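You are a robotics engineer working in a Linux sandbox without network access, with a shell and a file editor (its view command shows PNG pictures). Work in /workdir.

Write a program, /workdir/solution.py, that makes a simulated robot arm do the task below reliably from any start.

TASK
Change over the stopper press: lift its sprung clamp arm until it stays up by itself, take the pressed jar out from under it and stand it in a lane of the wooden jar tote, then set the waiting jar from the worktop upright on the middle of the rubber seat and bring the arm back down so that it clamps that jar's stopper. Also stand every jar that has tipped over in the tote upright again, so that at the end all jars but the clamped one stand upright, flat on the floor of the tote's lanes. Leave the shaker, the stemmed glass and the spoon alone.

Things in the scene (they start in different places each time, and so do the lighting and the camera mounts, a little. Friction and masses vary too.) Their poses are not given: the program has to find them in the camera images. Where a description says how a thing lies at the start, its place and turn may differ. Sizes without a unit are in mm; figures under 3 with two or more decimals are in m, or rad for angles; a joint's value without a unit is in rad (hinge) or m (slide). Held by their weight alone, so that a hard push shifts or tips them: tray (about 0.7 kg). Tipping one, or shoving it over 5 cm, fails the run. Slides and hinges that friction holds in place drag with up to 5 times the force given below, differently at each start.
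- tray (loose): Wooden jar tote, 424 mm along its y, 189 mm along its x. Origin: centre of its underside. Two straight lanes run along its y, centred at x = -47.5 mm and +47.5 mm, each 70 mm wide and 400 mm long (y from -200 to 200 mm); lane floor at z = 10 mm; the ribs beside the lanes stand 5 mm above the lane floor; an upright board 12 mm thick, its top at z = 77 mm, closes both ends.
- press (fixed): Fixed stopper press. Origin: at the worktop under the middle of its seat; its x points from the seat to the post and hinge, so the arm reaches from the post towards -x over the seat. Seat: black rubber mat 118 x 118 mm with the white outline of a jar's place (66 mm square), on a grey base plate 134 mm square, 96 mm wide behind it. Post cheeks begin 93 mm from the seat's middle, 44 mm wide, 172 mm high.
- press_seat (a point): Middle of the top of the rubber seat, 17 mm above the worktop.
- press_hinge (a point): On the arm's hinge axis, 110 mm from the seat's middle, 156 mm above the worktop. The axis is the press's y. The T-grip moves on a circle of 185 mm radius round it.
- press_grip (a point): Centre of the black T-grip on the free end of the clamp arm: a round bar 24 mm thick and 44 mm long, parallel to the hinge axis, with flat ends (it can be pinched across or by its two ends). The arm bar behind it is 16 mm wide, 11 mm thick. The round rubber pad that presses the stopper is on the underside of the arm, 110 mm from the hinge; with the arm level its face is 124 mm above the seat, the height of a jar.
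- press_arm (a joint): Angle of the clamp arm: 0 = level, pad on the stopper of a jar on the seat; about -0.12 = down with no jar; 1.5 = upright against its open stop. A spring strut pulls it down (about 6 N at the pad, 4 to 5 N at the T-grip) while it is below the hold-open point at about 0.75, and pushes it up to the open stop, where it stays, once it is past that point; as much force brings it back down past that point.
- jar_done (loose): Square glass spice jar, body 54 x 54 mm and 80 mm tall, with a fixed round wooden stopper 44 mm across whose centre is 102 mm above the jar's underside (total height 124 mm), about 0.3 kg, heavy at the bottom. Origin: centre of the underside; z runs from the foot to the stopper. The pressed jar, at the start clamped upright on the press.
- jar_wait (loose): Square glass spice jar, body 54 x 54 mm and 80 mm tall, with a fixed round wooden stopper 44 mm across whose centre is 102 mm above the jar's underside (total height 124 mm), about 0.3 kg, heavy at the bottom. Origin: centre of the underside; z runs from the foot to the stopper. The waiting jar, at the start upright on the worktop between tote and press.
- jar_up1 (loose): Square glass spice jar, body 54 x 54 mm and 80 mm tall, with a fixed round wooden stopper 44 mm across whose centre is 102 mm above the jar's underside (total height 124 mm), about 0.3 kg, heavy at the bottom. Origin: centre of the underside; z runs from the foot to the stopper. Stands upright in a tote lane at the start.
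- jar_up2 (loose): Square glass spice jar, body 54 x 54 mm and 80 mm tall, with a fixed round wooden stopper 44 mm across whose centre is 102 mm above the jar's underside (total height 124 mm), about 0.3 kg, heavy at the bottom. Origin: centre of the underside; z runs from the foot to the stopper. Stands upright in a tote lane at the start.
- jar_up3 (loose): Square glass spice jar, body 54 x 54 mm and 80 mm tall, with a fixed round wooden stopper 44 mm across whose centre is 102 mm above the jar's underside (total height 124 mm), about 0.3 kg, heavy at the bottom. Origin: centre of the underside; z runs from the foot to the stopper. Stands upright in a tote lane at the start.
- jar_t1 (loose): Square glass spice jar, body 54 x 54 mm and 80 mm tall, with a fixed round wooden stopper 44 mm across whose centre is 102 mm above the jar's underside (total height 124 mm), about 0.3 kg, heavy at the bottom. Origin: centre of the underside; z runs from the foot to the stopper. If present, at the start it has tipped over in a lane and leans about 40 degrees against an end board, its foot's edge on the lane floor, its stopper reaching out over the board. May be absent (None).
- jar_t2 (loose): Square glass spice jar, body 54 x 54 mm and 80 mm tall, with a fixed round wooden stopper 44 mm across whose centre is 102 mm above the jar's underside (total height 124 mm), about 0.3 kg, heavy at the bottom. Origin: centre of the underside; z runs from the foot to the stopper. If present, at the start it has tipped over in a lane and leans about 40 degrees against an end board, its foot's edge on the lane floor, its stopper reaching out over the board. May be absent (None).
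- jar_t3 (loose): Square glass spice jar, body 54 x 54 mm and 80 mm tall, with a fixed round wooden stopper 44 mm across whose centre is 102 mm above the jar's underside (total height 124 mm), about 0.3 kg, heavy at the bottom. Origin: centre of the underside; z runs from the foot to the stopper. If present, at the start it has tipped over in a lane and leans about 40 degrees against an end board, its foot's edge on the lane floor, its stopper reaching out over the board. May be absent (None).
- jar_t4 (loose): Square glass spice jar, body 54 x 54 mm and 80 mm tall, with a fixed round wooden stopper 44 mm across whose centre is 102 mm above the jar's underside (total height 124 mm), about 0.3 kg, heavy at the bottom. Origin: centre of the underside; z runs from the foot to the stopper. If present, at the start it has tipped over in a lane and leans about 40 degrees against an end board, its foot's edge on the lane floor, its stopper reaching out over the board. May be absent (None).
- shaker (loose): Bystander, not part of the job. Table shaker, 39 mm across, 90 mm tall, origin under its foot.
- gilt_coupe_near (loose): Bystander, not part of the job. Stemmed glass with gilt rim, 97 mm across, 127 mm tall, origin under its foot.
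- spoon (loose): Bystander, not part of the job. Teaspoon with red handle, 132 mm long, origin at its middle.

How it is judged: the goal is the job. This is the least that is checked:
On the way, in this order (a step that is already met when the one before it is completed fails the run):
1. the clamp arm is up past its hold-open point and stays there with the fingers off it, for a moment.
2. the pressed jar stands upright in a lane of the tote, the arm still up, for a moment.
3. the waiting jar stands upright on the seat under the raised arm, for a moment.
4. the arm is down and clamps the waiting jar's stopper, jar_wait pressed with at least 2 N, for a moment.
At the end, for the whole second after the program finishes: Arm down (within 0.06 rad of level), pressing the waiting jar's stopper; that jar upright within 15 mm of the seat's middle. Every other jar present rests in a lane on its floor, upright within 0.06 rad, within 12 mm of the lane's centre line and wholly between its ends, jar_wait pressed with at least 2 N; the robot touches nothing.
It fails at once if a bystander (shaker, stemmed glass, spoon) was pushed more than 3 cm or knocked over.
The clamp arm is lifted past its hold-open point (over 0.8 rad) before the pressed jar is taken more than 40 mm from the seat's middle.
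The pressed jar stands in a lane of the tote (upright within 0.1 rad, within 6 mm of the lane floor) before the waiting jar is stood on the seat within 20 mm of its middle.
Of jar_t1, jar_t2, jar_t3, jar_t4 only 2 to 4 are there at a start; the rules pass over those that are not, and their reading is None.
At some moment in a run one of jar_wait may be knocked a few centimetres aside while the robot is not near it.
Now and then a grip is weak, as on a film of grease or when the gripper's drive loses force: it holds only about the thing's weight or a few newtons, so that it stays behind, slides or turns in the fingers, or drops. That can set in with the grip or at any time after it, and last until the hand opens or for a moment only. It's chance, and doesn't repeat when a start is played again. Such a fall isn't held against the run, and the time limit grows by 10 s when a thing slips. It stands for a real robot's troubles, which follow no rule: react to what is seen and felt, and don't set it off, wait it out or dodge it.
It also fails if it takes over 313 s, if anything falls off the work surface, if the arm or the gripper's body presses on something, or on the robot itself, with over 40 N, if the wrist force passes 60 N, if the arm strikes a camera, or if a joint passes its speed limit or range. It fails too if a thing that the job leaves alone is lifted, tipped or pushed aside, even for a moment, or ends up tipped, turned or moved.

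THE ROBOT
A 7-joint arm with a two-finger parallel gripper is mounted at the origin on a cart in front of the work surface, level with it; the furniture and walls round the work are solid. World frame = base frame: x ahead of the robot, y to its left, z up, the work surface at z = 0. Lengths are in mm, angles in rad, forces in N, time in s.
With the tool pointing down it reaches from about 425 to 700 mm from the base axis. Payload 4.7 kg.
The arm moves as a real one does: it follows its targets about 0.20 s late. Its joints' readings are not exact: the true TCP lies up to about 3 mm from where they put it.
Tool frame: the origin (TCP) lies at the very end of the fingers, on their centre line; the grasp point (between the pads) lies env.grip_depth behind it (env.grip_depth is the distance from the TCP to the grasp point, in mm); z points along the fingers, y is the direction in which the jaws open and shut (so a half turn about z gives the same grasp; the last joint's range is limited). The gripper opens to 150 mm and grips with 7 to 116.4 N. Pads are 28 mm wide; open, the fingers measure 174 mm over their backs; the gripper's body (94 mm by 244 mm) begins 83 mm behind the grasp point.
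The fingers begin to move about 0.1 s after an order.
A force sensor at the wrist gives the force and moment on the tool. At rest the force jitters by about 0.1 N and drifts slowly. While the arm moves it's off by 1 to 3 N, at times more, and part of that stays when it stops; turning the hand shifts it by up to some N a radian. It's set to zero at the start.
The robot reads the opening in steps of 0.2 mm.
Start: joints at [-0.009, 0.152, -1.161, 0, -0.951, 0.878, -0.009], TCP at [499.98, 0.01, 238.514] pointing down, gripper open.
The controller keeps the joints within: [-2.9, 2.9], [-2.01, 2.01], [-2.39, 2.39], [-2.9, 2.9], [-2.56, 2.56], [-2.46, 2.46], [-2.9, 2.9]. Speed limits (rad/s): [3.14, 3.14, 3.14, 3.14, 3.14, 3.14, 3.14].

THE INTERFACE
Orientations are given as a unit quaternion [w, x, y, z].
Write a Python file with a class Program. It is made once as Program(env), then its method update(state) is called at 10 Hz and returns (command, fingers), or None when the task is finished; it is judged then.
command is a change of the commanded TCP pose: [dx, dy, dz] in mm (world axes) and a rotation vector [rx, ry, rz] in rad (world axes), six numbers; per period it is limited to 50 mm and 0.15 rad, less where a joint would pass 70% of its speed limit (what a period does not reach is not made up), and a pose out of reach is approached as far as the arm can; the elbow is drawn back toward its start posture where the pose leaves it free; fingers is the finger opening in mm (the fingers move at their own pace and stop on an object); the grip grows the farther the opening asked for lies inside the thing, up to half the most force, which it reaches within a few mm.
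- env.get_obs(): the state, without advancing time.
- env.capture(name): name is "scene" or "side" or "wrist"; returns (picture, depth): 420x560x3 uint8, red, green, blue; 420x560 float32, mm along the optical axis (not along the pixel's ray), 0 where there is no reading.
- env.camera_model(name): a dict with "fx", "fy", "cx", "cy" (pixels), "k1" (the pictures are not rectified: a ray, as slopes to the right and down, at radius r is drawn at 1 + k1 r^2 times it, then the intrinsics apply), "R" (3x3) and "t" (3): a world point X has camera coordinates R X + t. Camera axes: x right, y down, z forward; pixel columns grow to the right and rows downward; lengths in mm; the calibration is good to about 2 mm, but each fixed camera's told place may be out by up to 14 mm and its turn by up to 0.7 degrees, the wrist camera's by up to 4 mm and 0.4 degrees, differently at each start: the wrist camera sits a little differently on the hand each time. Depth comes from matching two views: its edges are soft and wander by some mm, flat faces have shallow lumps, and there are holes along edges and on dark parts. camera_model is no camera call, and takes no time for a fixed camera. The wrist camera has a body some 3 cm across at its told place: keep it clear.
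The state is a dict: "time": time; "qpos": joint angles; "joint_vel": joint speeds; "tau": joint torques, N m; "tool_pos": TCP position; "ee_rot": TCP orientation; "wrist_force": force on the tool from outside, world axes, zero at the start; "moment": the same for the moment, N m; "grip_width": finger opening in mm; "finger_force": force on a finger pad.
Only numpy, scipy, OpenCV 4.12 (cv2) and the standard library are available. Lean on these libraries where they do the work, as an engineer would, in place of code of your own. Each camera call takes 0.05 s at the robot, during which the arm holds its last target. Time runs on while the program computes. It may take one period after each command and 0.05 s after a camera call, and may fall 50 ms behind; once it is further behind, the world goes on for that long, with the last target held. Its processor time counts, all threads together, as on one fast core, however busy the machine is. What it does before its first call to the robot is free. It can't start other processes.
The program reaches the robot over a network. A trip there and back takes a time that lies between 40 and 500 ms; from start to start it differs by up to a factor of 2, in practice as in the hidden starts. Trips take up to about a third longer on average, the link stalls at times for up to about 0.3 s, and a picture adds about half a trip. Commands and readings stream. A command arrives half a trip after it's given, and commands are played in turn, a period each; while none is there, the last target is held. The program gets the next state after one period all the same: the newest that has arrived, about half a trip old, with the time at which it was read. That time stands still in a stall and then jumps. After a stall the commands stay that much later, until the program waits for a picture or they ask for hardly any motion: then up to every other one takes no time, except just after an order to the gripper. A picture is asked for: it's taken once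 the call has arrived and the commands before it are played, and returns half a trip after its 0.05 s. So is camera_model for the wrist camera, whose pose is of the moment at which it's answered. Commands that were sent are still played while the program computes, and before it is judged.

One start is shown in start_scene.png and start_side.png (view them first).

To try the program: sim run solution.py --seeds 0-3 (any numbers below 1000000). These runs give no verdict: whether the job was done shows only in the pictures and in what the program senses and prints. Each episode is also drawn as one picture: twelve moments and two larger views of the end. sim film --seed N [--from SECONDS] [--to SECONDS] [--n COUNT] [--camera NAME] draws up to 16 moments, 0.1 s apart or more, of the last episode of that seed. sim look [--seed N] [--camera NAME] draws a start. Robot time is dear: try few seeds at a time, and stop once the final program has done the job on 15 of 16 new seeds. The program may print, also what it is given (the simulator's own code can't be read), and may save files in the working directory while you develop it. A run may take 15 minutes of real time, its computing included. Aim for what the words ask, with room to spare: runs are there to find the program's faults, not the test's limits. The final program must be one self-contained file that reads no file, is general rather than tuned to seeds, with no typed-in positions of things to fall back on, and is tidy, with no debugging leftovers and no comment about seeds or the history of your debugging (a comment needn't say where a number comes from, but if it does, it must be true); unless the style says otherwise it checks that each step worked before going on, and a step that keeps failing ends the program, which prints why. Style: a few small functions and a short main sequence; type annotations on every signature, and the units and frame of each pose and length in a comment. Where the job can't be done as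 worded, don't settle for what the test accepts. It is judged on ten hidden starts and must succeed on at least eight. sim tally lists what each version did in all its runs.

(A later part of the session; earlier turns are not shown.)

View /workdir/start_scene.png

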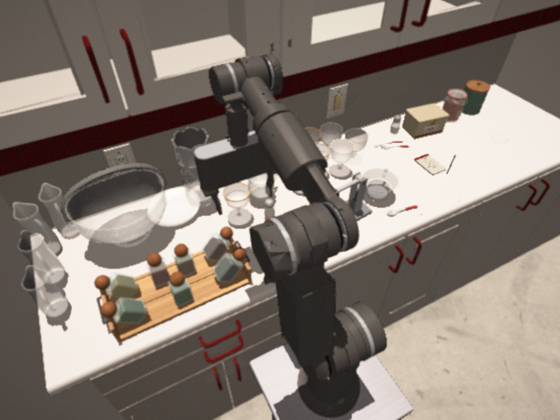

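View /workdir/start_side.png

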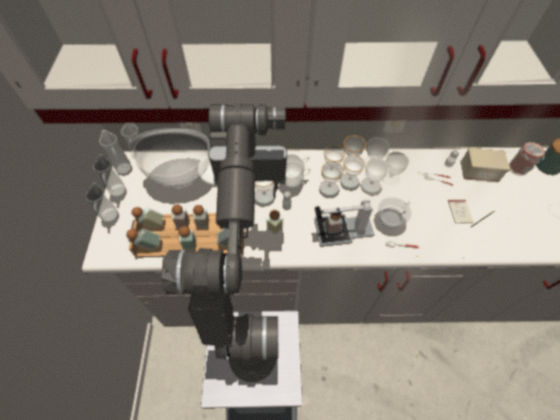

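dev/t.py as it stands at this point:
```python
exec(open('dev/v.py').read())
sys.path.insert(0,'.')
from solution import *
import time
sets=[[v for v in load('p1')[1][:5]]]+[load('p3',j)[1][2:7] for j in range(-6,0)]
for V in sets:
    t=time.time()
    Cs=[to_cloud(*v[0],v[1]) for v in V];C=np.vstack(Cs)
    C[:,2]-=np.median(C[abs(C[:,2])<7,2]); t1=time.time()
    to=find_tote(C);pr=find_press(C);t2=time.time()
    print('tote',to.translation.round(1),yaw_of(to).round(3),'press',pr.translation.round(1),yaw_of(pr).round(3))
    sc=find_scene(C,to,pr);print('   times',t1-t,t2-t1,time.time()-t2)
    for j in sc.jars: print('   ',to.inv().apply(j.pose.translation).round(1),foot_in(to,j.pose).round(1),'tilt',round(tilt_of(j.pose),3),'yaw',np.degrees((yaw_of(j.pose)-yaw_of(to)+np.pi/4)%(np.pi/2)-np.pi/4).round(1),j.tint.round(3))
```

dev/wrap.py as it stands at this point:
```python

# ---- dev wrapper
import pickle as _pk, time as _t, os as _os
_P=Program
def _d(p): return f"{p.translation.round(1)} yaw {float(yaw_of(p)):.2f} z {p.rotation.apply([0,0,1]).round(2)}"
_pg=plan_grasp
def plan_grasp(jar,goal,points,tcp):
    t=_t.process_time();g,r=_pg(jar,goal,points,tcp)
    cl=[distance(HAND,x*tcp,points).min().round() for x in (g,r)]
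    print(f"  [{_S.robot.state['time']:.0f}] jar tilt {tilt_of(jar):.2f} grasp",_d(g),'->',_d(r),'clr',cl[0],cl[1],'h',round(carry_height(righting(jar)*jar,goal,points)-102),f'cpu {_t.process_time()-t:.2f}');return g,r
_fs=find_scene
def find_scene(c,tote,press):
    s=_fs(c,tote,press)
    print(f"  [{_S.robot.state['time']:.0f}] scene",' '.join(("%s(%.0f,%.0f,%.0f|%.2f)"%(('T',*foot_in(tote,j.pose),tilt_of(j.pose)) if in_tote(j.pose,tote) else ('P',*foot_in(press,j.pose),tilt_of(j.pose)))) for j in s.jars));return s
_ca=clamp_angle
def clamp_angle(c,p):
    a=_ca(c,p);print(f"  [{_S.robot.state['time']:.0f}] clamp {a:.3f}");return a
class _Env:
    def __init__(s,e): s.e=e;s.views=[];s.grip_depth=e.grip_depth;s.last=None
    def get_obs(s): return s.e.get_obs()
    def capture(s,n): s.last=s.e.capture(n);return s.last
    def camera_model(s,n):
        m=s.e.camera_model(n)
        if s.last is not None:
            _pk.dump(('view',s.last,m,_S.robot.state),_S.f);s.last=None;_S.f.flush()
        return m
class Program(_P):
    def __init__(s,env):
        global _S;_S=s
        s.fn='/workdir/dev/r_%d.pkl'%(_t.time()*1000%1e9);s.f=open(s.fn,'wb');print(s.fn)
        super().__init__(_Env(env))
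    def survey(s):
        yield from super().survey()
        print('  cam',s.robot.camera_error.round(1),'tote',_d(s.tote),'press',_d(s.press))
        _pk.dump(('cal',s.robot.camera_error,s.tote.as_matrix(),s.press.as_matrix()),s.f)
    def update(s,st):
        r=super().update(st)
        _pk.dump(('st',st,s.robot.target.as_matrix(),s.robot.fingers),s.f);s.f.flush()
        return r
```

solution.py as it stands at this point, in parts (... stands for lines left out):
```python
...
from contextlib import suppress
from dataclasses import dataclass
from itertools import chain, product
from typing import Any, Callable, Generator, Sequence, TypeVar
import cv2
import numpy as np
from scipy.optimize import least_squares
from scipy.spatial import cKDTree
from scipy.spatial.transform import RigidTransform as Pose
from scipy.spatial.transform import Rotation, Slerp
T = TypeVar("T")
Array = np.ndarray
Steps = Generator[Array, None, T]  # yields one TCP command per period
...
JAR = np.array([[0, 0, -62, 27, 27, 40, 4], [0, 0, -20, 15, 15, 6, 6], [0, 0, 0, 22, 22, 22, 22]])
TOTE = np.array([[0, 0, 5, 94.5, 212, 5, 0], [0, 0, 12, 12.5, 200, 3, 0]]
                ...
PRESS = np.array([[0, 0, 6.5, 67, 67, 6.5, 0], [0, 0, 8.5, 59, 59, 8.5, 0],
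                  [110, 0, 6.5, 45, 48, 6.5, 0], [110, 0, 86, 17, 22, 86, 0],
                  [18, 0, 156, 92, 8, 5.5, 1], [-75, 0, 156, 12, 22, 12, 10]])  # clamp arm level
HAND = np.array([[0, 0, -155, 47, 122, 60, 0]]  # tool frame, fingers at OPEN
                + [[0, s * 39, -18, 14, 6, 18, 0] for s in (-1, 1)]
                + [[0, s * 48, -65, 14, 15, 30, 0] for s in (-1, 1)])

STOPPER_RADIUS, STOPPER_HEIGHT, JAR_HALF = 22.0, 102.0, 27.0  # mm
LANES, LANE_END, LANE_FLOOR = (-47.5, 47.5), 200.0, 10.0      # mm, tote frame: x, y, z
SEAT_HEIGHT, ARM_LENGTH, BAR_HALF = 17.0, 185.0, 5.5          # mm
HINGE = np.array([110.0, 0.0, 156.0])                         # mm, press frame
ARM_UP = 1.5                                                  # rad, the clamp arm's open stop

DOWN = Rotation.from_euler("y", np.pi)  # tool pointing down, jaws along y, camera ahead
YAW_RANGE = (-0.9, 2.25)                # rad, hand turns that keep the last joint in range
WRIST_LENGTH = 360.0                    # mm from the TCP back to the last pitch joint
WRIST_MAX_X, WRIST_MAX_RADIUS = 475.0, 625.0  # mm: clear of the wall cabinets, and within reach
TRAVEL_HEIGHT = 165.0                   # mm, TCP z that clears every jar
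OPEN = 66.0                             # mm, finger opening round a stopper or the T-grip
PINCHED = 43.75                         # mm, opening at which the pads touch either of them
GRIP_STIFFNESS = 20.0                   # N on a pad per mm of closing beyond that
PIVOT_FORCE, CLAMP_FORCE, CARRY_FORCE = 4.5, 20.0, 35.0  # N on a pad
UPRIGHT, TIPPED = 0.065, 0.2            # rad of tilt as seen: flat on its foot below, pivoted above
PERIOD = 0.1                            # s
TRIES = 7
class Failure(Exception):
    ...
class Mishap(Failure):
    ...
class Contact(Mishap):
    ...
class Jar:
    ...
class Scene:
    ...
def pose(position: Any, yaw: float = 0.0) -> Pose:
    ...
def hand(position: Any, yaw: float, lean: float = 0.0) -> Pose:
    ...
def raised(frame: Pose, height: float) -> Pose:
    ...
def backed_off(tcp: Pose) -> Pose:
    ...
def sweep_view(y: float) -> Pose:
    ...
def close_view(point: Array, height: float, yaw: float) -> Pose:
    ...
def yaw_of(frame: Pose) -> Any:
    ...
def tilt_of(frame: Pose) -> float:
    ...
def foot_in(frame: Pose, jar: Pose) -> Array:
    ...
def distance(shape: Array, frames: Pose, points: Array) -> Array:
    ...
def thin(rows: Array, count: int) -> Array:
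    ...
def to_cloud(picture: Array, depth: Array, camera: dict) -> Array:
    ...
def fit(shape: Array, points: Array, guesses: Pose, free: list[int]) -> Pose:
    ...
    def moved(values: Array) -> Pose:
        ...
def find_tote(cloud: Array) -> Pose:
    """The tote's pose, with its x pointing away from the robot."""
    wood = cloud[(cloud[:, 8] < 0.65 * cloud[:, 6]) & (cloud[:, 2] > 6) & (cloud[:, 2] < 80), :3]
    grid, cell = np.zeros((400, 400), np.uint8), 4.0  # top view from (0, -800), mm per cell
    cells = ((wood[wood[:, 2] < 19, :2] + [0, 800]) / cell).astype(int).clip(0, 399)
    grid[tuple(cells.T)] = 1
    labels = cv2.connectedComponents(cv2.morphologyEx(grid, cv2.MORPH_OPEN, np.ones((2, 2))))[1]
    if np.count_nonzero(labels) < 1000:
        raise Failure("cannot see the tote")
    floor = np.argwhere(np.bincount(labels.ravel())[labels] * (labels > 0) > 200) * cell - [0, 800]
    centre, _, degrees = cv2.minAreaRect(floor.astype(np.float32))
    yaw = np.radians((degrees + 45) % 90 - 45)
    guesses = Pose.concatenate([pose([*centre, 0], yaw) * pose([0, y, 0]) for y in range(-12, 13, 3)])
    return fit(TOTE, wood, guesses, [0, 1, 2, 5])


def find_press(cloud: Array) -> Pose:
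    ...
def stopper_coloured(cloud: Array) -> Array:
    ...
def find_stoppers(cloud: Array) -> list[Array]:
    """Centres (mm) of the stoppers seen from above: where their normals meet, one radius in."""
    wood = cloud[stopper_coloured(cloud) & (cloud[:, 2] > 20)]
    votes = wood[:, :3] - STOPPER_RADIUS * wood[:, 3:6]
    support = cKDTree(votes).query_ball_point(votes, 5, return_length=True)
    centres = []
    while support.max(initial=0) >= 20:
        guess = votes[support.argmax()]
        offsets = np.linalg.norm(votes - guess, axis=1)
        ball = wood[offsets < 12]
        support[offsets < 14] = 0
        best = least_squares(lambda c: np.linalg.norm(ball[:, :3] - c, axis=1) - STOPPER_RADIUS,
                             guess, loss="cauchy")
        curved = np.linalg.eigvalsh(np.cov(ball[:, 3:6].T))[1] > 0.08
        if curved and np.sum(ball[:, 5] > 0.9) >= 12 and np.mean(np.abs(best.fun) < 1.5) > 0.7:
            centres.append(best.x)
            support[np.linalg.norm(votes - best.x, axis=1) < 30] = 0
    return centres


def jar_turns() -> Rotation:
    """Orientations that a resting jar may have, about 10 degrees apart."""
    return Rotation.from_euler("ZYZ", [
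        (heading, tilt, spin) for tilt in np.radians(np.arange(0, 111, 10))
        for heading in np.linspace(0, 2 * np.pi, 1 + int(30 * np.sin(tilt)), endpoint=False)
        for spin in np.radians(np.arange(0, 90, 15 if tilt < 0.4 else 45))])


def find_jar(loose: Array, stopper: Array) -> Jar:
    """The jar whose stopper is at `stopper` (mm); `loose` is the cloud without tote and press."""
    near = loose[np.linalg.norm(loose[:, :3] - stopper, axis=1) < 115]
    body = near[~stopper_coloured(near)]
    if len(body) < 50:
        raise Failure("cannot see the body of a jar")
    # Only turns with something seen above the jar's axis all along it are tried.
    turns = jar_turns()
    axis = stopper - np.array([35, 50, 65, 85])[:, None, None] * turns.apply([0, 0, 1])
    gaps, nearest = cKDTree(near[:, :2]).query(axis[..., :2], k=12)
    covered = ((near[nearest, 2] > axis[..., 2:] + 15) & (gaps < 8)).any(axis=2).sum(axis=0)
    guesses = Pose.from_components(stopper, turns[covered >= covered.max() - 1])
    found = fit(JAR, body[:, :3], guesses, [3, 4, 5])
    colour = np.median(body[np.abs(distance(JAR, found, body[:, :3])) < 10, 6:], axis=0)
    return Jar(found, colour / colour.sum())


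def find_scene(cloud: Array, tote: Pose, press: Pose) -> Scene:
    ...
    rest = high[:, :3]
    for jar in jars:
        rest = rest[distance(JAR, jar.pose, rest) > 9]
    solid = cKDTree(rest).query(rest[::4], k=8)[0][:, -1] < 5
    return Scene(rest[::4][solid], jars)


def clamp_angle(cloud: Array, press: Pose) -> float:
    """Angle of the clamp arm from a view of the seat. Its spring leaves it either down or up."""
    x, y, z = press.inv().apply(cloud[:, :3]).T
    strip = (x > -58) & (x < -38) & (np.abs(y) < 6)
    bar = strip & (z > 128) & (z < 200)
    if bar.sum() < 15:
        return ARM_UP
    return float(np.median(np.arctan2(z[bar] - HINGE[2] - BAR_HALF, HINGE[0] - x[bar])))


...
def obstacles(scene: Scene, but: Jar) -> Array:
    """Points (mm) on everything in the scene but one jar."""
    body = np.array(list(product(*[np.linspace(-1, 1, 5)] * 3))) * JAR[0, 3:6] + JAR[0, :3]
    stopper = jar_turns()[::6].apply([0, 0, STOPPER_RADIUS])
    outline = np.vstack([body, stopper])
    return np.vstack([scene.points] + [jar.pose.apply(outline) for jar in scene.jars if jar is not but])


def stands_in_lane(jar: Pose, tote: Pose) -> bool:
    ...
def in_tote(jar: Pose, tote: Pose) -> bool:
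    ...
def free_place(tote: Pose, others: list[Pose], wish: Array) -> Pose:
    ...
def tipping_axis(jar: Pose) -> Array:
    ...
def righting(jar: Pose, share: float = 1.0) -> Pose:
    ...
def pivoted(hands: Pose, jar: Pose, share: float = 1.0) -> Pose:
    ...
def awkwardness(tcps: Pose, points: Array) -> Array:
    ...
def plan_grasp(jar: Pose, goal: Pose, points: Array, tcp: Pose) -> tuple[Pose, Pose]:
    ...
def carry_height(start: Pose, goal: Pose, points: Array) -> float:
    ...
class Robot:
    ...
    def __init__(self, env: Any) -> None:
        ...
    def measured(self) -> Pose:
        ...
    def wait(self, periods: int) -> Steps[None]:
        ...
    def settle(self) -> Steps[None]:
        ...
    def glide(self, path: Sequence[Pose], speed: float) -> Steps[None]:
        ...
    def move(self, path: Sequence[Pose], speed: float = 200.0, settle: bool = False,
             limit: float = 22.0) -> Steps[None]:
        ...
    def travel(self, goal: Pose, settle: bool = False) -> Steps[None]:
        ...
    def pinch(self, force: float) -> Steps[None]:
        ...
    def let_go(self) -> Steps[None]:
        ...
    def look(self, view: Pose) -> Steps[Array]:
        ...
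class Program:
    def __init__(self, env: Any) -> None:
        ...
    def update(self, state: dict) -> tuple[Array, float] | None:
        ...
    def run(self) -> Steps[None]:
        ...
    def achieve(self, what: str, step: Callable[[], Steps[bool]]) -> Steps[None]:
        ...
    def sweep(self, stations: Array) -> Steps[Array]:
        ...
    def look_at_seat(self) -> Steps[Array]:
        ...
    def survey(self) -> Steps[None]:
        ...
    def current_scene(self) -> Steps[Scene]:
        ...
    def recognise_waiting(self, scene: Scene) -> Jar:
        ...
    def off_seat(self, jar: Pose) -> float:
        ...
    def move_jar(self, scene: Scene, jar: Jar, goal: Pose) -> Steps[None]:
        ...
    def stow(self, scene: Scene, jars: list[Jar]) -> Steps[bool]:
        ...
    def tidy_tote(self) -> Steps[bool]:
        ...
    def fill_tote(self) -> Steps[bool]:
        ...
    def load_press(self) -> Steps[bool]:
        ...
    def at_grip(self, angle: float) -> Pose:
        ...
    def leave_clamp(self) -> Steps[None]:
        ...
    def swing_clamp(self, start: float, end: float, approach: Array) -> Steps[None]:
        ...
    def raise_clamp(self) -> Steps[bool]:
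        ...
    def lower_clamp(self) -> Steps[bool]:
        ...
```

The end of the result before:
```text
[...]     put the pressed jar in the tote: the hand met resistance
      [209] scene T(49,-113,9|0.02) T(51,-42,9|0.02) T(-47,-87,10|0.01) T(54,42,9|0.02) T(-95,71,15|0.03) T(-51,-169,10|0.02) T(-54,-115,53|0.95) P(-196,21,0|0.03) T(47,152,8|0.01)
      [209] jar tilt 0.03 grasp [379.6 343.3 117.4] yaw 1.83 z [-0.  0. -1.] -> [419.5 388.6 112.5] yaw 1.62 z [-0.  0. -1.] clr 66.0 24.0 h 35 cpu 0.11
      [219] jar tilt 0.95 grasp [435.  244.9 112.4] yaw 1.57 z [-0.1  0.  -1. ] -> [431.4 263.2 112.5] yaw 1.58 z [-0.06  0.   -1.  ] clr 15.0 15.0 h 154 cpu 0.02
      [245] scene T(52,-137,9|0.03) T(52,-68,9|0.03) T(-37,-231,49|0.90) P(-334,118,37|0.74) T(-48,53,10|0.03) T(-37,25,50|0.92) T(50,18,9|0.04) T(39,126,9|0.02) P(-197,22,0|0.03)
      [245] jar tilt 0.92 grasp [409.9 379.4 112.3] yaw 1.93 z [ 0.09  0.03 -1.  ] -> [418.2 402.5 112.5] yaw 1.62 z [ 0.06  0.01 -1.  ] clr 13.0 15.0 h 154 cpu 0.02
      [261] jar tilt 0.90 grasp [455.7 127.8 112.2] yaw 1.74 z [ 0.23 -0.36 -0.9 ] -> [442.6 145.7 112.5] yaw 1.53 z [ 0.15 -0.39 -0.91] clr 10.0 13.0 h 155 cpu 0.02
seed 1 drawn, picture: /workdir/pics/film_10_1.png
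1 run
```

```bash
cd /workdir; python3 - <<'E'
s=open('solution.py').read()
a=s.index('def find_jar(');b=s.index('def clamp_angle(')
s=s[:a]+'''def height_map(points: Array) -> Array:
    """Top view: the greatest z (mm) seen in each cell, -inf where nothing was seen."""
    heights = np.full((MAP_CELLS, MAP_CELLS), -np.inf, np.float32)
    np.maximum.at(heights, map_cells(points), points[:, 2])
    return heights


def map_cells(points: Array) -> tuple[Array, Array]:
    cells = np.rint(points[..., :2] / MAP_CELL + MAP_CELLS // 2).astype(int).clip(0, MAP_CELLS - 1)
    return cells[..., 0], cells[..., 1]


def find_jar(loose: Array, heights: Array, stopper: Array) -> Jar:
    """The jar whose stopper is at `stopper` (mm); `loose` is the cloud without tote and press."""
    body = loose[(np.linalg.norm(loose[:, :3] - stopper, axis=1) < 115) & ~stopper_coloured(loose)]
    if len(body) < 50:
        raise Mishap("the body of a jar is hidden")
    # Turns that put the body where the camera saw empty space, or in the worktop, are left out.
    turns = jar_turns()
    inside = stopper + (JAR[0, :3] + UNIT_GRID * (JAR[0, 3:6] - 6)) @ turns.inv().as_matrix()
    seen = heights[map_cells(inside)]
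    wrong = ((np.isfinite(seen) & (inside[..., 2] > seen + 3)) | (inside[..., 2] < -3)).sum(axis=1)
    guesses = Pose.from_components(stopper, turns[wrong <= wrong.min() + 3])
    found = fit(JAR, body[:, :3], guesses, [3, 4, 5])
    colour = np.median(body[np.abs(distance(JAR, found, body[:, :3])) < 10, 6:], axis=0)
    return Jar(found, colour / colour.sum())


def find_scene(cloud: Array, tote: Pose, press: Pose) -> Scene:
    heights = cv2.dilate(height_map(cloud), np.ones((3, 3)))
    high = cloud[cloud[:, 2] > 20]
    loose = high[(distance(TOTE, tote, high[:, :3]) > 4) & (distance(PRESS, press, high[:, :3]) > 4)]
    jars = [find_jar(loose, heights, centre) for centre in find_stoppers(loose)]
    rest = high[:, :3]
    for jar in jars:
        rest = rest[distance(JAR, jar.pose, rest) > 9]
    solid = cKDTree(rest).query(rest[::4], k=8)[0][:, -1] < 5
    return Scene(rest[::4][solid], jars)


'''+s[b:]
a=s.index('    wood = cloud[(cloud[:, 8] < 0.65');b=s.index('    yaw = np.radians((degrees')
s=s[:a]+'''    wood = cloud[(cloud[:, 8] < 0.65 * cloud[:, 6]) & (cloud[:, 2] > 6) & (cloud[:, 2] < 80), :3]
    floor = np.isfinite(height_map(wood[wood[:, 2] < 19])).astype(np.uint8)
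    labels = cv2.connectedComponents(cv2.morphologyEx(floor, cv2.MORPH_OPEN, np.ones((3, 3))))[1]
    cells = np.argwhere((labels > 0) & (np.bincount(labels.ravel())[labels] > 300))
    if len(cells) < 1500:
        raise Failure("cannot see the tote")
    centre, _, degrees = cv2.minAreaRect(((cells - MAP_CELLS // 2) * MAP_CELL).astype(np.float32))
'''+s[b:]
s=s.replace("body = np.array(list(product(*[np.linspace(-1, 1, 5)] * 3))) * JAR[0, 3:6] + JAR[0, :3]","body = JAR[0, :3] + UNIT_GRID * JAR[0, 3:6]")
s=s.replace("\nSTOPPER_RADIUS,","UNIT_GRID = np.array(list(product(np.linspace(-1, 1, 5), repeat=3)))  # points that fill a box\nMAP_CELL, MAP_CELLS = 3.0, 600  # top views are centred on the base: mm per cell, cells per side\n\nSTOPPER_RADIUS,",1)
open('solution.py','w').write(s)
w=open('dev/wrap.py').read()
w=w.replace("_pk.dump(('view',s.last,m,_S.robot.state),_S.f);s.last=None;_S.f.flush()","fn=_S.fn[:-4]+'_%d.v'%len(s.views);s.views.append(0);_pk.dump((s.last,m),open(fn,'wb'));_pk.dump(('view',fn,m,_S.robot.state),_S.f);s.last=None")
open('dev/wrap.py','w').write(w)
E
cat >> dev/v.py <<'E'
def scans(fn):
    import solution as S
    R=rec(fn);cal=[r for r in R if r[0]=='cal'][0];V=[]
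    for r in R:
        if r[0]!='view':continue
        im=pickle.load(open(r[1],'rb'))[0] if isinstance(r[1],str) else r[1]
        c=S.to_cloud(*im,r[2]);rot=Rot.from_quat(r[3]['ee_rot'],scalar_first=True);c[:,:3]-=rot.apply(cal[1])
        V.append((r[3]['time'],abs(rot.apply([0,1,0])[1])>.9,c,im))
    out=[(V[4][0],V[:5])];i=6
    while i<len(V):
        if V[i][1] and i+4<len(V): out.append((V[i+4][0],V[i:i+5]));i+=5
        else: out.append((V[i][0],V[i:i+1]));i+=1
    return S.Pose.from_matrix(cal[2]),S.Pose.from_matrix(cal[3]),out
E
cat > dev/t3.py <<'E'
import sys;sys.path.insert(0,'.')
exec(open('dev/v.py').read())
from solution import *
ims=[]
for fn in sys.argv[1:]:
  tote,press,out=scans(fn)
  for t,V in out:
    if len(V)<5: continue
    C=np.vstack([v[2] for v in V]);s=find_scene(C,tote,press)
    print(round(t),' '.join(("%s(%.0f,%.0f,%.0f|%.2f)"%(('T',*foot_in(tote,j.pose),tilt_of(j.pose)) if in_tote(j.pose,tote) else ('P',*foot_in(press,j.pose),tilt_of(j.pose)))) for j in s.jars))
    ims.append(top(C[:,:3],np.clip(C[:,6:]*220,0,255).astype(np.uint8),np.ones(len(C),bool),res=1.2,rad=2,xr=(290,660),yr=(-450,560),zmax=240)[0])
cv2.imwrite('m.png',sheet(ims,2))
E
OMP_NUM_THREADS=1 python3 dev/t3.py 215633899;  OMP_NUM_THREADS=1 python3 dev/t.py | grep -v '^    \['; python3 -c "
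exec(open('dev/v.py').read())
trace(215633899,19,44,2)"
```

View /workdir/m.png

```text
12 T(50,-124,29|0.83) P(-239,56,-0|0.01) T(50,-42,9|0.01) T(-45,-123,29|0.83) T(53,43,9|0.02) T(-51,-0,10|0.03) T(49,121,28|0.83) T(-53,125,27|0.73)
91 T(48,-113,9|0.01) T(51,-43,9|0.01) T(-50,-74,10|0.02) T(53,43,9|0.02) P(-197,21,0|0.04) T(-50,-1,10|0.01) P(2,-7,18|0.04) T(-48,153,10|0.01) T(47,153,9|0.01)
115 T(48,-113,9|0.02) T(52,-43,9|0.02) T(-49,-152,10|0.03) T(-49,-74,10|0.01) T(53,42,9|0.02) P(-196,22,0|0.03) T(-48,154,9|0.01) T(-50,-2,10|0.01) T(47,153,9|0.02)
144 T(48,-113,9|0.01) T(50,-43,9|0.01) T(-48,-121,10|0.01) T(52,43,9|0.02) T(-50,-172,10|0.03) P(-197,22,0|0.03) T(-48,153,9|0.00) T(-53,43,37|1.57) T(47,153,8|0.01)
181 T(48,-113,9|0.01) T(51,-43,9|0.02) T(-49,82,10|0.03) T(-47,-74,10|0.03) T(53,42,9|0.02) T(-51,-170,10|0.02) P(-197,21,0|0.03) T(-48,155,9|0.03) T(46,153,9|0.03)
209 T(49,-113,9|0.02) T(51,-42,9|0.02) T(-47,-87,10|0.01) T(54,42,9|0.02) T(-95,71,15|0.03) T(-51,-169,10|0.02) T(-46,-31,10|0.01) P(-196,21,0|0.03) T(47,152,8|0.01)
245 T(52,-137,9|0.03) T(52,-68,9|0.03) T(-37,-153,10|0.02) P(-331,59,12|0.16) T(-48,53,10|0.03) T(-60,104,10|0.02) T(50,18,9|0.04) T(39,126,9|0.02) P(-197,22,0|0.03)
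tote [474.  284.8   0.7] 0.095 press [ 416.9 -268.2    0.6] -1.533
   times 0.08577132225036621 0.07124781608581543 0.20238947868347168
tote [460.3 159.9   0.7] -0.084 press [ 443.5 -256.8    0.6] -1.683
   times 0.06960868835449219 0.08116412162780762 0.17049241065979004
tote [476.7 179.4   1.1] 0.022 press [ 418.2 -237.4    0.7] -1.644
   times 0.05976366996765137 0.06598138809204102 0.16423821449279785
tote [469.9 204.8   0.9] -0.077 press [ 4.077e+02 -2.828e+02  4.000e-01] -1.64
   times 0.059976816177368164 0.07062840461730957 0.1603565216064453
tote [4.813e+02 2.649e+02 1.000e-01] -0.047 press [ 447.2 -270.9    0. ] -1.701
   times 0.06010842323303223 0.07292342185974121 0.13957977294921875
tote [468.3 193.2   1.1] -0.018 press [ 4.371e+02 -2.709e+02  2.000e-01] -1.576
   times 0.06647276878356934 0.0675351619720459 0.1754741668701172
tote [467.5 204.8   0.7] -0.052 press [ 446.1 -306.9    0.9] -1.37
   times 0.06070351600646973 0.05645155906677246 0.17907404899597168
19.1 [ 467.1 -270.8  218. ] [ 475.6 -284.   220.1] F [1.5 7.8 2.6] cmd 66.0 w 3.9 ff 0.0
19.3 [ 446.2 -240.1  213.2] [ 475.7 -284.   220.1] F [2.1 7.5 2.7] cmd 66.0 w 19.3 ff 0.0
19.5 [ 425.4 -209.4  208.4] [ 467.5 -271.4  218.4] F [0.9 7.1 2.6] cmd 66.0 w 60.4 ff 0.0
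19.7 [ 416.8 -196.7  206.4] [ 449.1 -242.5  215. ] F [-0.8  7.2  3.3] cmd 66.0 w 65.9 ff 0.0
19.9 [ 416.8 -196.7  202. ] [ 428.5 -213.1  211.3] F [-0.4  8.4  1.8] cmd 66.0 w 65.9 ff 0.0
20.1 [ 416.8 -196.7  190.1] [ 420.9 -197.5  208. ] F [-0.7  7.4  3.1] cmd 66.0 w 65.9 ff 0.0
20.3 [ 416.8 -196.7  173.9] [ 417.4 -197.2  201.3] F [2.5 8.9 2.8] cmd 66.0 w 65.9 ff 0.0
20.5 [ 416.8 -196.7  157.6] [ 415.4 -196.2  189.7] F [2.3 8.  1.5] cmd 66.0 w 65.9 ff 0.0
20.7 [ 416.8 -196.7  145.7] [ 416.1 -197.2  175. ] F [0.9 7.4 2.6] cmd 66.0 w 65.9 ff 0.0
20.9 [ 416.8 -196.7  141.4] [ 416.7 -197.4  160.8] F [1.  7.4 3.1] cmd 66.0 w 65.9 ff 0.0
21.2 [ 416.8 -196.7  141.4] [ 416.5 -197.4  143.8] F [1.3 8.  1.5] cmd 66.0 w 65.9 ff 0.0
21.4 [ 416.8 -196.7  141.4] [ 416.7 -197.4  141.8] F [1.5 7.8 2.6] cmd 66.0 w 65.9 ff 0.0
21.6 [ 416.8 -196.7  141.4] [ 416.7 -197.4  141.5] F [1.4 7.9 2.8] cmd 42.8 w 65.9 ff 0.0
21.9 [ 416.8 -196.7  141.4] [ 418.  -198.4  141.4] F [3.3 6.9 3. ] cmd 42.8 w 44.2 ff 2.9
22.1 [ 416.8 -196.7  142.1] [ 417.9 -198.4  141.4] F [2.  7.7 2.4] cmd 42.8 w 43.8 ff 48.0
22.3 [ 416.8 -196.9  148. ] [ 417.9 -198.4  141.4] F [2.  7.5 1.9] cmd 42.8 w 43.8 ff 47.9
22.5 [ 416.8 -197.6  159.4] [ 417.8 -198.4  141.4] F [ 4.2  6.1 -0.2] cmd 42.8 w 43.8 ff 47.8
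22.7 [ 416.9 -199.9  175.7] [ 417.7 -198.4  143.7] F [ 6.8  4.7 -5.1] cmd 42.8 w 43.8 ff 47.5
22.9 [ 417.1 -204.8  195.6] [ 417.7 -198.7  153.7] F [ 7.9  4.7 -6.6] cmd 42.8 w 43.8 ff 47.4
23.1 [ 417.5 -213.2  217.6] [ 417.8 -200.1  168.8] F [ 7.5  6.3 -7.7] cmd 42.8 w 43.8 ff 47.5
23.3 [ 418.  -225.1  239.7] [ 418.  -204.3  189.9] F [ 6.5  6.4 -6.8] cmd 42.8 w 43.8 ff 47.5
23.5 [ 418.6 -240.1  260.4] [ 418.3 -211.7  212.3] F [ 5.5  5.7 -8.3] cmd 42.8 w 43.8 ff 47.6
23.7 [ 419.3 -257.   278.1] [ 418.7 -222.3  234.3] F [ 5.1 10.7 -5.3] cmd 42.8 w 43.8 ff 47.6
23.9 [ 420.1 -274.3  292. ] [ 419.2 -235.5  254.4] F [ 5.4 13.2 -2.3] cmd 42.8 w 43.8 ff 47.6
24.1 [ 420.7 -289.9  301.9] [ 419.8 -252.   273.2] F [ 6.  13.8  0.6] cmd 42.8 w 43.8 ff 47.6
24.3 [ 421.3 -302.4  308.5] [ 420.4 -267.8  287.2] F [ 6.7 13.9  5.1] cmd 42.8 w 43.8 ff 47.6
24.5 [ 421.6 -310.4  312. ] [ 421.  -283.6  298.4] F [ 6.7 14.1  6. ] cmd 42.8 w 43.8 ff 47.6
24.7 [ 421.7 -313.1  313.2] [ 421.4 -295.7  305.3] F [ 5.8 14.   7.5] cmd 42.8 w 43.8 ff 47.6
25.0 [ 421.7 -313.1  313.2] [ 421.8 -305.9  310.3] F [ 5.7 12.3  8.6] cmd 42.8 w 43.8 ff 47.5
25.2 [ 421.7 -313.6  313.3] [ 421.9 -307.   310.8] F [ 5.3 12.5  8.7] cmd 42.8 w 43.8 ff 47.5
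25.4 [ 421.9 -317.1  314.6] [ 421.9 -307.1  310.8] F [ 5.4 12.7  8.6] cmd 42.8 w 43.8 ff 47.5
25.6 [ 422.2 -323.4  316.9] [ 421.9 -308.   311.2] F [ 5.3 12.8  8.7] cmd 42.8 w 43.8 ff 47.6
25.8 [ 422.5 -331.8  319.4] [ 422.  -311.5  312.7] F [ 4.9 13.1  8.9] cmd 42.8 w 43.8 ff 47.6
26.0 [ 422.9 -340.6  321.6] [ 422.3 -317.4  315. ] F [ 4.9 12.9 10.2] cmd 42.8 w 43.8 ff 47.6
26.2 [ 423.2 -348.4  323.2] [ 422.5 -324.6  317.5] F [ 5.2 12.3 10.7] cmd 42.8 w 43.8 ff 47.6
26.4 [ 423.5 -353.7  324.2] [ 422.9 -333.9  320.3] F [ 4.5 11.7 11.4] cmd 42.8 w 43.8 ff 47.6
26.6 [ 423.5 -355.6  324.5] [ 423.2 -341.8  322.2] F [ 4.7 11.8 12.5] cmd 42.8 w 43.8 ff 47.5
27.0 [ 423.5 -355.6  324.5] [ 423.5 -349.2  323.6] F [ 4.3 10.9 13.5] cmd 42.8 w 43.8 ff 47.5
27.2 [ 423.5 -355.6  324.5] [ 423.5 -349.4  323.7] F [ 4.4 10.8 13.2] cmd 66.0 w 43.8 ff 47.5
27.4 [ 423.5 -355.6  324.5] [ 423.5 -349.4  323.7] F [ 4.3 10.8 12.3] cmd 66.0 w 43.8 ff 47.5
27.8 [ 423.5 -355.6  324.5] [ 421.9 -353.3  322.1] F [1.1 8.1 2.6] cmd 66.0 w 65.9 ff 0.0
28.0 [ 423.5 -355.6  324.5] [ 422.  -355.2  323.4] F [1.5 8.1 2.7] cmd 66.0 w 65.9 ff 0.0
28.2 [ 423.4 -353.1  324.5] [ 422.4 -356.1  323.9] F [1.6 8.2 2.7] cmd 66.0 w 65.9 ff 0.0
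28.4 [ 422.7 -335.8  324.5] [ 422.8 -356.5  324. ] F [1.8 7.9 2.5] cmd 66.0 w 65.9 ff 0.0
28.6 [ 421.7 -311.3  324.5] [ 424.8 -357.   325.4] F [1.6 7.  3.1] cmd 66.0 w 65.9 ff 0.0
28.8 [ 420.9 -294.   324.5] [ 420.4 -342.4  325.6] F [0.8 6.6 4. ] cmd 66.0 w 65.9 ff 0.0
29.0 [ 422.9 -291.3  320.5] [ 424.5 -310.5  325.4] F [1.3 7.3 3.2] cmd 4.0 w 65.9 ff 0.0
29.1 [ 437.7 -289.3  292.2] [ 421.3 -293.8  325.1] F [1.2 8.2 2.6] cmd 4.0 w 65.9 ff 0.0
29.4 [ 458.7 -286.5  252.2] [ 424.  -291.   317.6] F [2.1 8.1 3.4] cmd 4.0 w 33.3 ff 0.0
29.6 [ 473.5 -284.5  224. ] [ 436.5 -292.1  291.1] F [2.9 7.7 2.2] cmd 4.0 w 4.8 ff 0.0
29.8 [ 475.5 -284.3  220. ] [ 455.7 -289.   254.6] F [1.1 8.3 2.8] cmd 4.0 w 3.9 ff 0.0
30.1 [ 475.5 -284.3  220. ] [ 476.2 -282.8  223.3] F [1.8 8.1 2.6] cmd 4.0 w 3.9 ff 0.0
30.3 [ 475.5 -284.3  220. ] [ 476.3 -284.2  220.8] F [1.7 7.9 2.6] cmd 4.0 w 3.9 ff 0.0
30.5 [ 475.3 -284.5  220.2] [ 475.4 -285.7  220.3] F [1.6 8.  2.6] cmd 66.0 w 3.9 ff 0.0
31.0 [ 474.5 -275.3  219.6] [ 475.5 -285.8  220. ] F [1.7 8.  2.7] cmd 66.0 w 4.4 ff 0.0
31.2 [ 473.  -257.   218.2] [ 475.2 -285.1  218. ] F [1.9 8.  2.9] cmd 66.0 w 38.5 ff 0.0
31.4 [ 470.8 -230.1  216.3] [ 474. -274.  217.] F [1.1 8.  3.9] cmd 66.0 w 65.3 ff 0.0
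31.6 [ 467.9 -195.3  213.7] [ 473.  -255.   217.3] F [2.2 7.6 1.7] cmd 66.0 w 65.9 ff 0.0
31.8 [ 464.4 -153.5  210.6] [ 471.  -228.2  216. ] F [1.5 6.6 3.6] cmd 66.0 w 65.9 ff 0.0
32.0 [ 460.4 -105.6  207.1] [ 468.3 -193.5  213.6] F [0.7 7.  2.3] cmd 66.0 w 65.9 ff 0.0
32.2 [456.  -52.9 203.3] [ 465.2 -153.7  210.9] F [0.8 7.6 2.1] cmd 66.0 w 65.9 ff 0.0
32.4 [451.4   3.4 199.1] [ 461.2 -104.2  207.4] F [2.2 7.9 0.7] cmd 66.0 w 65.9 ff 0.0
32.6 [446.5  61.9 194.8] [457.2 -54.1 203.8] F [2.2 7.1 1.4] cmd 66.0 w 65.9 ff 0.0
32.8 [441.6 121.1 190.5] [452.5   4.  199.6] F [1.2 8.4 4.2] cmd 66.0 w 65.9 ff 0.0
33.0 [436.7 179.5 186.2] [446.8  61.9 195.8] F [-0.9  8.8  3.5] cmd 66.0 w 65.9 ff 0.0
33.2 [432.  235.8 182.1] [437.8 119.4 190. ] F [1.9 7.6 2.2] cmd 66.0 w 65.9 ff 0.0
33.4 [427.7 288.6 178.2] [432.7 176.7 184.4] F [ 1.3  8.3 -0.2] cmd 66.0 w 65.9 ff 0.0
33.6 [423.7 336.5 174.7] [428.6 229.9 180.5] F [-0.1  9.1  3.1] cmd 66.0 w 65.9 ff 0.0
33.8 [420.2 378.3 171.6] [424.1 284.3 176.6] F [2.3 7.6 2.2] cmd 66.0 w 65.9 ff 0.0
34.0 [417.3 413.1 169.1] [420.2 332.  173.1] F [2.2 6.3 3.7] cmd 66.0 w 65.9 ff 0.0
34.2 [415.1 440.  167.1] [416.2 372.7 170.1] F [0.3 7.2 1.3] cmd 66.0 w 65.9 ff 0.0
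34.4 [413.6 458.3 165.8] [411.5 409.4 167.5] F [0.9 6.6 1.6] cmd 66.0 w 65.9 ff 0.0
34.6 [412.8 467.5 165.1] [408.3 438.9 165.9] F [0.6 7.9 3.4] cmd 66.0 w 65.9 ff 0.0
34.8 [412.7 468.7 163.8] [411.6 457.4 165.1] F [0.9 7.8 2.8] cmd 66.0 w 65.9 ff 0.0
35.0 [412.7 468.7 154.3] [413.  465.8 164.6] F [1.4 7.5 3.3] cmd 66.0 w 65.9 ff 0.0
35.2 [412.7 468.7 138. ] [412.8 468.4 163.2] F [1.4 7.4 2.4] cmd 66.0 w 65.9 ff 0.0
35.4 [412.7 468.7 119.2] [414.1 470.5 157.1] F [2.6 9.  3.1] cmd 66.0 w 65.9 ff 0.0
35.6 [412.7 468.7 102.8] [413.1 469.7 138.4] F [1.3 7.9 3.1] cmd 66.0 w 65.9 ff 0.0
35.8 [412.7 468.7  93.4] [412.7 469.5 120.9] F [1.8 8.1 2.9] cmd 66.0 w 65.9 ff 0.0
36.0 [412.7 468.7  92.2] [412.6 469.4 104. ] F [1.1 7.7 3.5] cmd 66.0 w 65.9 ff 0.0
36.3 [412.7 468.7  92.2] [412.7 469.5  92.8] F [1.5 7.8 2.6] cmd 66.0 w 65.9 ff 0.0
36.5 [412.7 468.7  92.2] [412.8 469.6  92.1] F [1.5 7.7 2.9] cmd 43.5 w 65.9 ff 0.0
36.7 [412.7 468.7  92.2] [412.8 469.6  92. ] F [1.6 7.6 2.9] cmd 43.5 w 65.9 ff 0.0
37.0 [412.7 468.7  92.2] [413.  469.8  91.9] F [1.8 7.6 3.1] cmd 43.5 w 43.6 ff 2.5
37.2 [412.7 466.5  92.9] [413.  469.8  91.9] F [1.7 7.7 3. ] cmd 43.5 w 43.6 ff 3.8
37.4 [412.8 460.2  95. ] [413.  469.8  91.8] F [1.7 7.7 3.1] cmd 43.5 w 43.6 ff 3.8
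37.6 [412.8 450.5  98.3] [413.  469.8  89.3] F [ 2.7 10.7  3.2] cmd 43.5 w 43.6 ff 3.8
37.8 [412.9 438.4 101.2] [411.9 461.6  92.5] F [2.  8.3 2.3] cmd 43.5 w 43.6 ff 3.8
38.0 [413.  425.1 102.6] [412.4 450.5  97.3] F [1.1 7.6 1. ] cmd 43.5 w 43.6 ff 3.8
38.2 [413.1 412.6 102.3] [413.  439.  100.8] F [2.5 8.4 1.6] cmd 43.5 w 43.6 ff 3.8
38.4 [413.1 402.5 101.1] [413.6 426.  102.9] F [2.2 8.7 5.2] cmd 43.5 w 43.6 ff 3.8
38.6 [413.2 396.   99.7] [414.4 414.4 103.2] F [2.7 7.5 6. ] cmd 43.5 w 43.6 ff 3.8
38.8 [413.2 393.7  99.2] [416.4 401.  101.8] F [2.9 7.1 6.1] cmd 43.5 w 43.6 ff 3.8
38.9 [413.2 393.7  99.2] [416.2 391.7  99.9] F [2.  5.1 1.8] cmd 42.0 w 43.6 ff 3.8
39.5 [413.2 393.7  99.2] [414.  393.6  99.6] F [1.6 8.3 6.2] cmd 42.0 w 42.9 ff 35.5
39.7 [413.2 393.7 102.2] [414.  393.6  99.6] F [1.6 8.3 6.3] cmd 42.0 w 42.9 ff 35.5
39.9 [413.2 393.7 117. ] [414.  393.6  99.6] F [1.6 8.3 6.2] cmd 42.0 w 42.9 ff 35.5
40.1 [413.2 393.7 120. ] [413.9 393.5  99.7] F [1.4 8.4 3.4] cmd 42.0 w 42.9 ff 35.5
40.5 [413.2 393.7 120. ] [413.1 394.5 117. ] F [1.8 7.8 0.2] cmd 42.0 w 42.9 ff 35.5
40.7 [413.2 393.7 120. ] [412.7 394.6 118.9] F [ 1.6  7.7 -0.3] cmd 42.0 w 42.9 ff 35.5
40.9 [414.4 412.1 120.5] [412.8 394.7 119.4] F [ 1.7  8.  -0. ] cmd 42.0 w 42.9 ff 35.5
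41.1 [415.6 430.4 121. ] [412.8 395.2 121.3] F [ 2.   7.4 -0.4] cmd 42.0 w 42.9 ff 35.5
41.3 [415.6 430.4 121. ] [413.1 412.4 122.6] F [3.5 7.8 0.2] cmd 42.0 w 42.9 ff 35.5
41.5 [415.6 430.4 120.8] [414.6 428.9 121.3] F [1.6 7.6 2.1] cmd 42.0 w 42.9 ff 35.5
41.7 [415.6 430.4 118.7] [412.8 433.3 120.7] F [ 1.   8.4 -0.4] cmd 42.0 w 42.9 ff 35.5
41.9 [415.6 430.4 115.1] [417.3 429.6 120.4] F [1.9 7.4 0.1] cmd 42.0 w 42.9 ff 35.5
42.1 [415.6 430.4 110.5] [415.8 431.6 120. ] F [0.9 7.8 0.2] cmd 42.0 w 42.9 ff 35.5
42.3 [415.6 430.4 106. ] [416.5 432.9 118.1] F [2.9 7.9 1.7] cmd 42.0 w 42.9 ff 35.5
42.5 [415.6 430.4 102.3] [415.6 431.2 111.5] F [1.9 6.8 0.1] cmd 42.0 w 42.9 ff 35.5
42.7 [415.6 430.4 100.3] [415.5 431.2 106.1] F [1.3 8.2 0.5] cmd 42.0 w 42.9 ff 35.5
42.9 [415.6 430.4 100. ] [415.5 431.1 102.3] F [ 1.4  7.7 -0.3] cmd 42.0 w 42.9 ff 35.5
43.2 [415.6 430.4 100. ] [415.5 431.2 100. ] F [1.1 7.9 0.5] cmd 42.0 w 42.9 ff 35.5
43.4 [415.6 430.4 100. ] [415.6 431.2  99.9] F [1.4 7.9 0.9] cmd 66.0 w 42.9 ff 35.5
43.6 [415.6 430.4 100. ] [415.8 431.5 100.3] F [1.3 8.2 3.4] cmd 66.0 w 54.8 ff 0.0
43.9 [415.6 430.4 100. ] [415.7 431.4 100.2] F [1.5 7.9 3.3] cmd 66.0 w 65.9 ff 0.0
```

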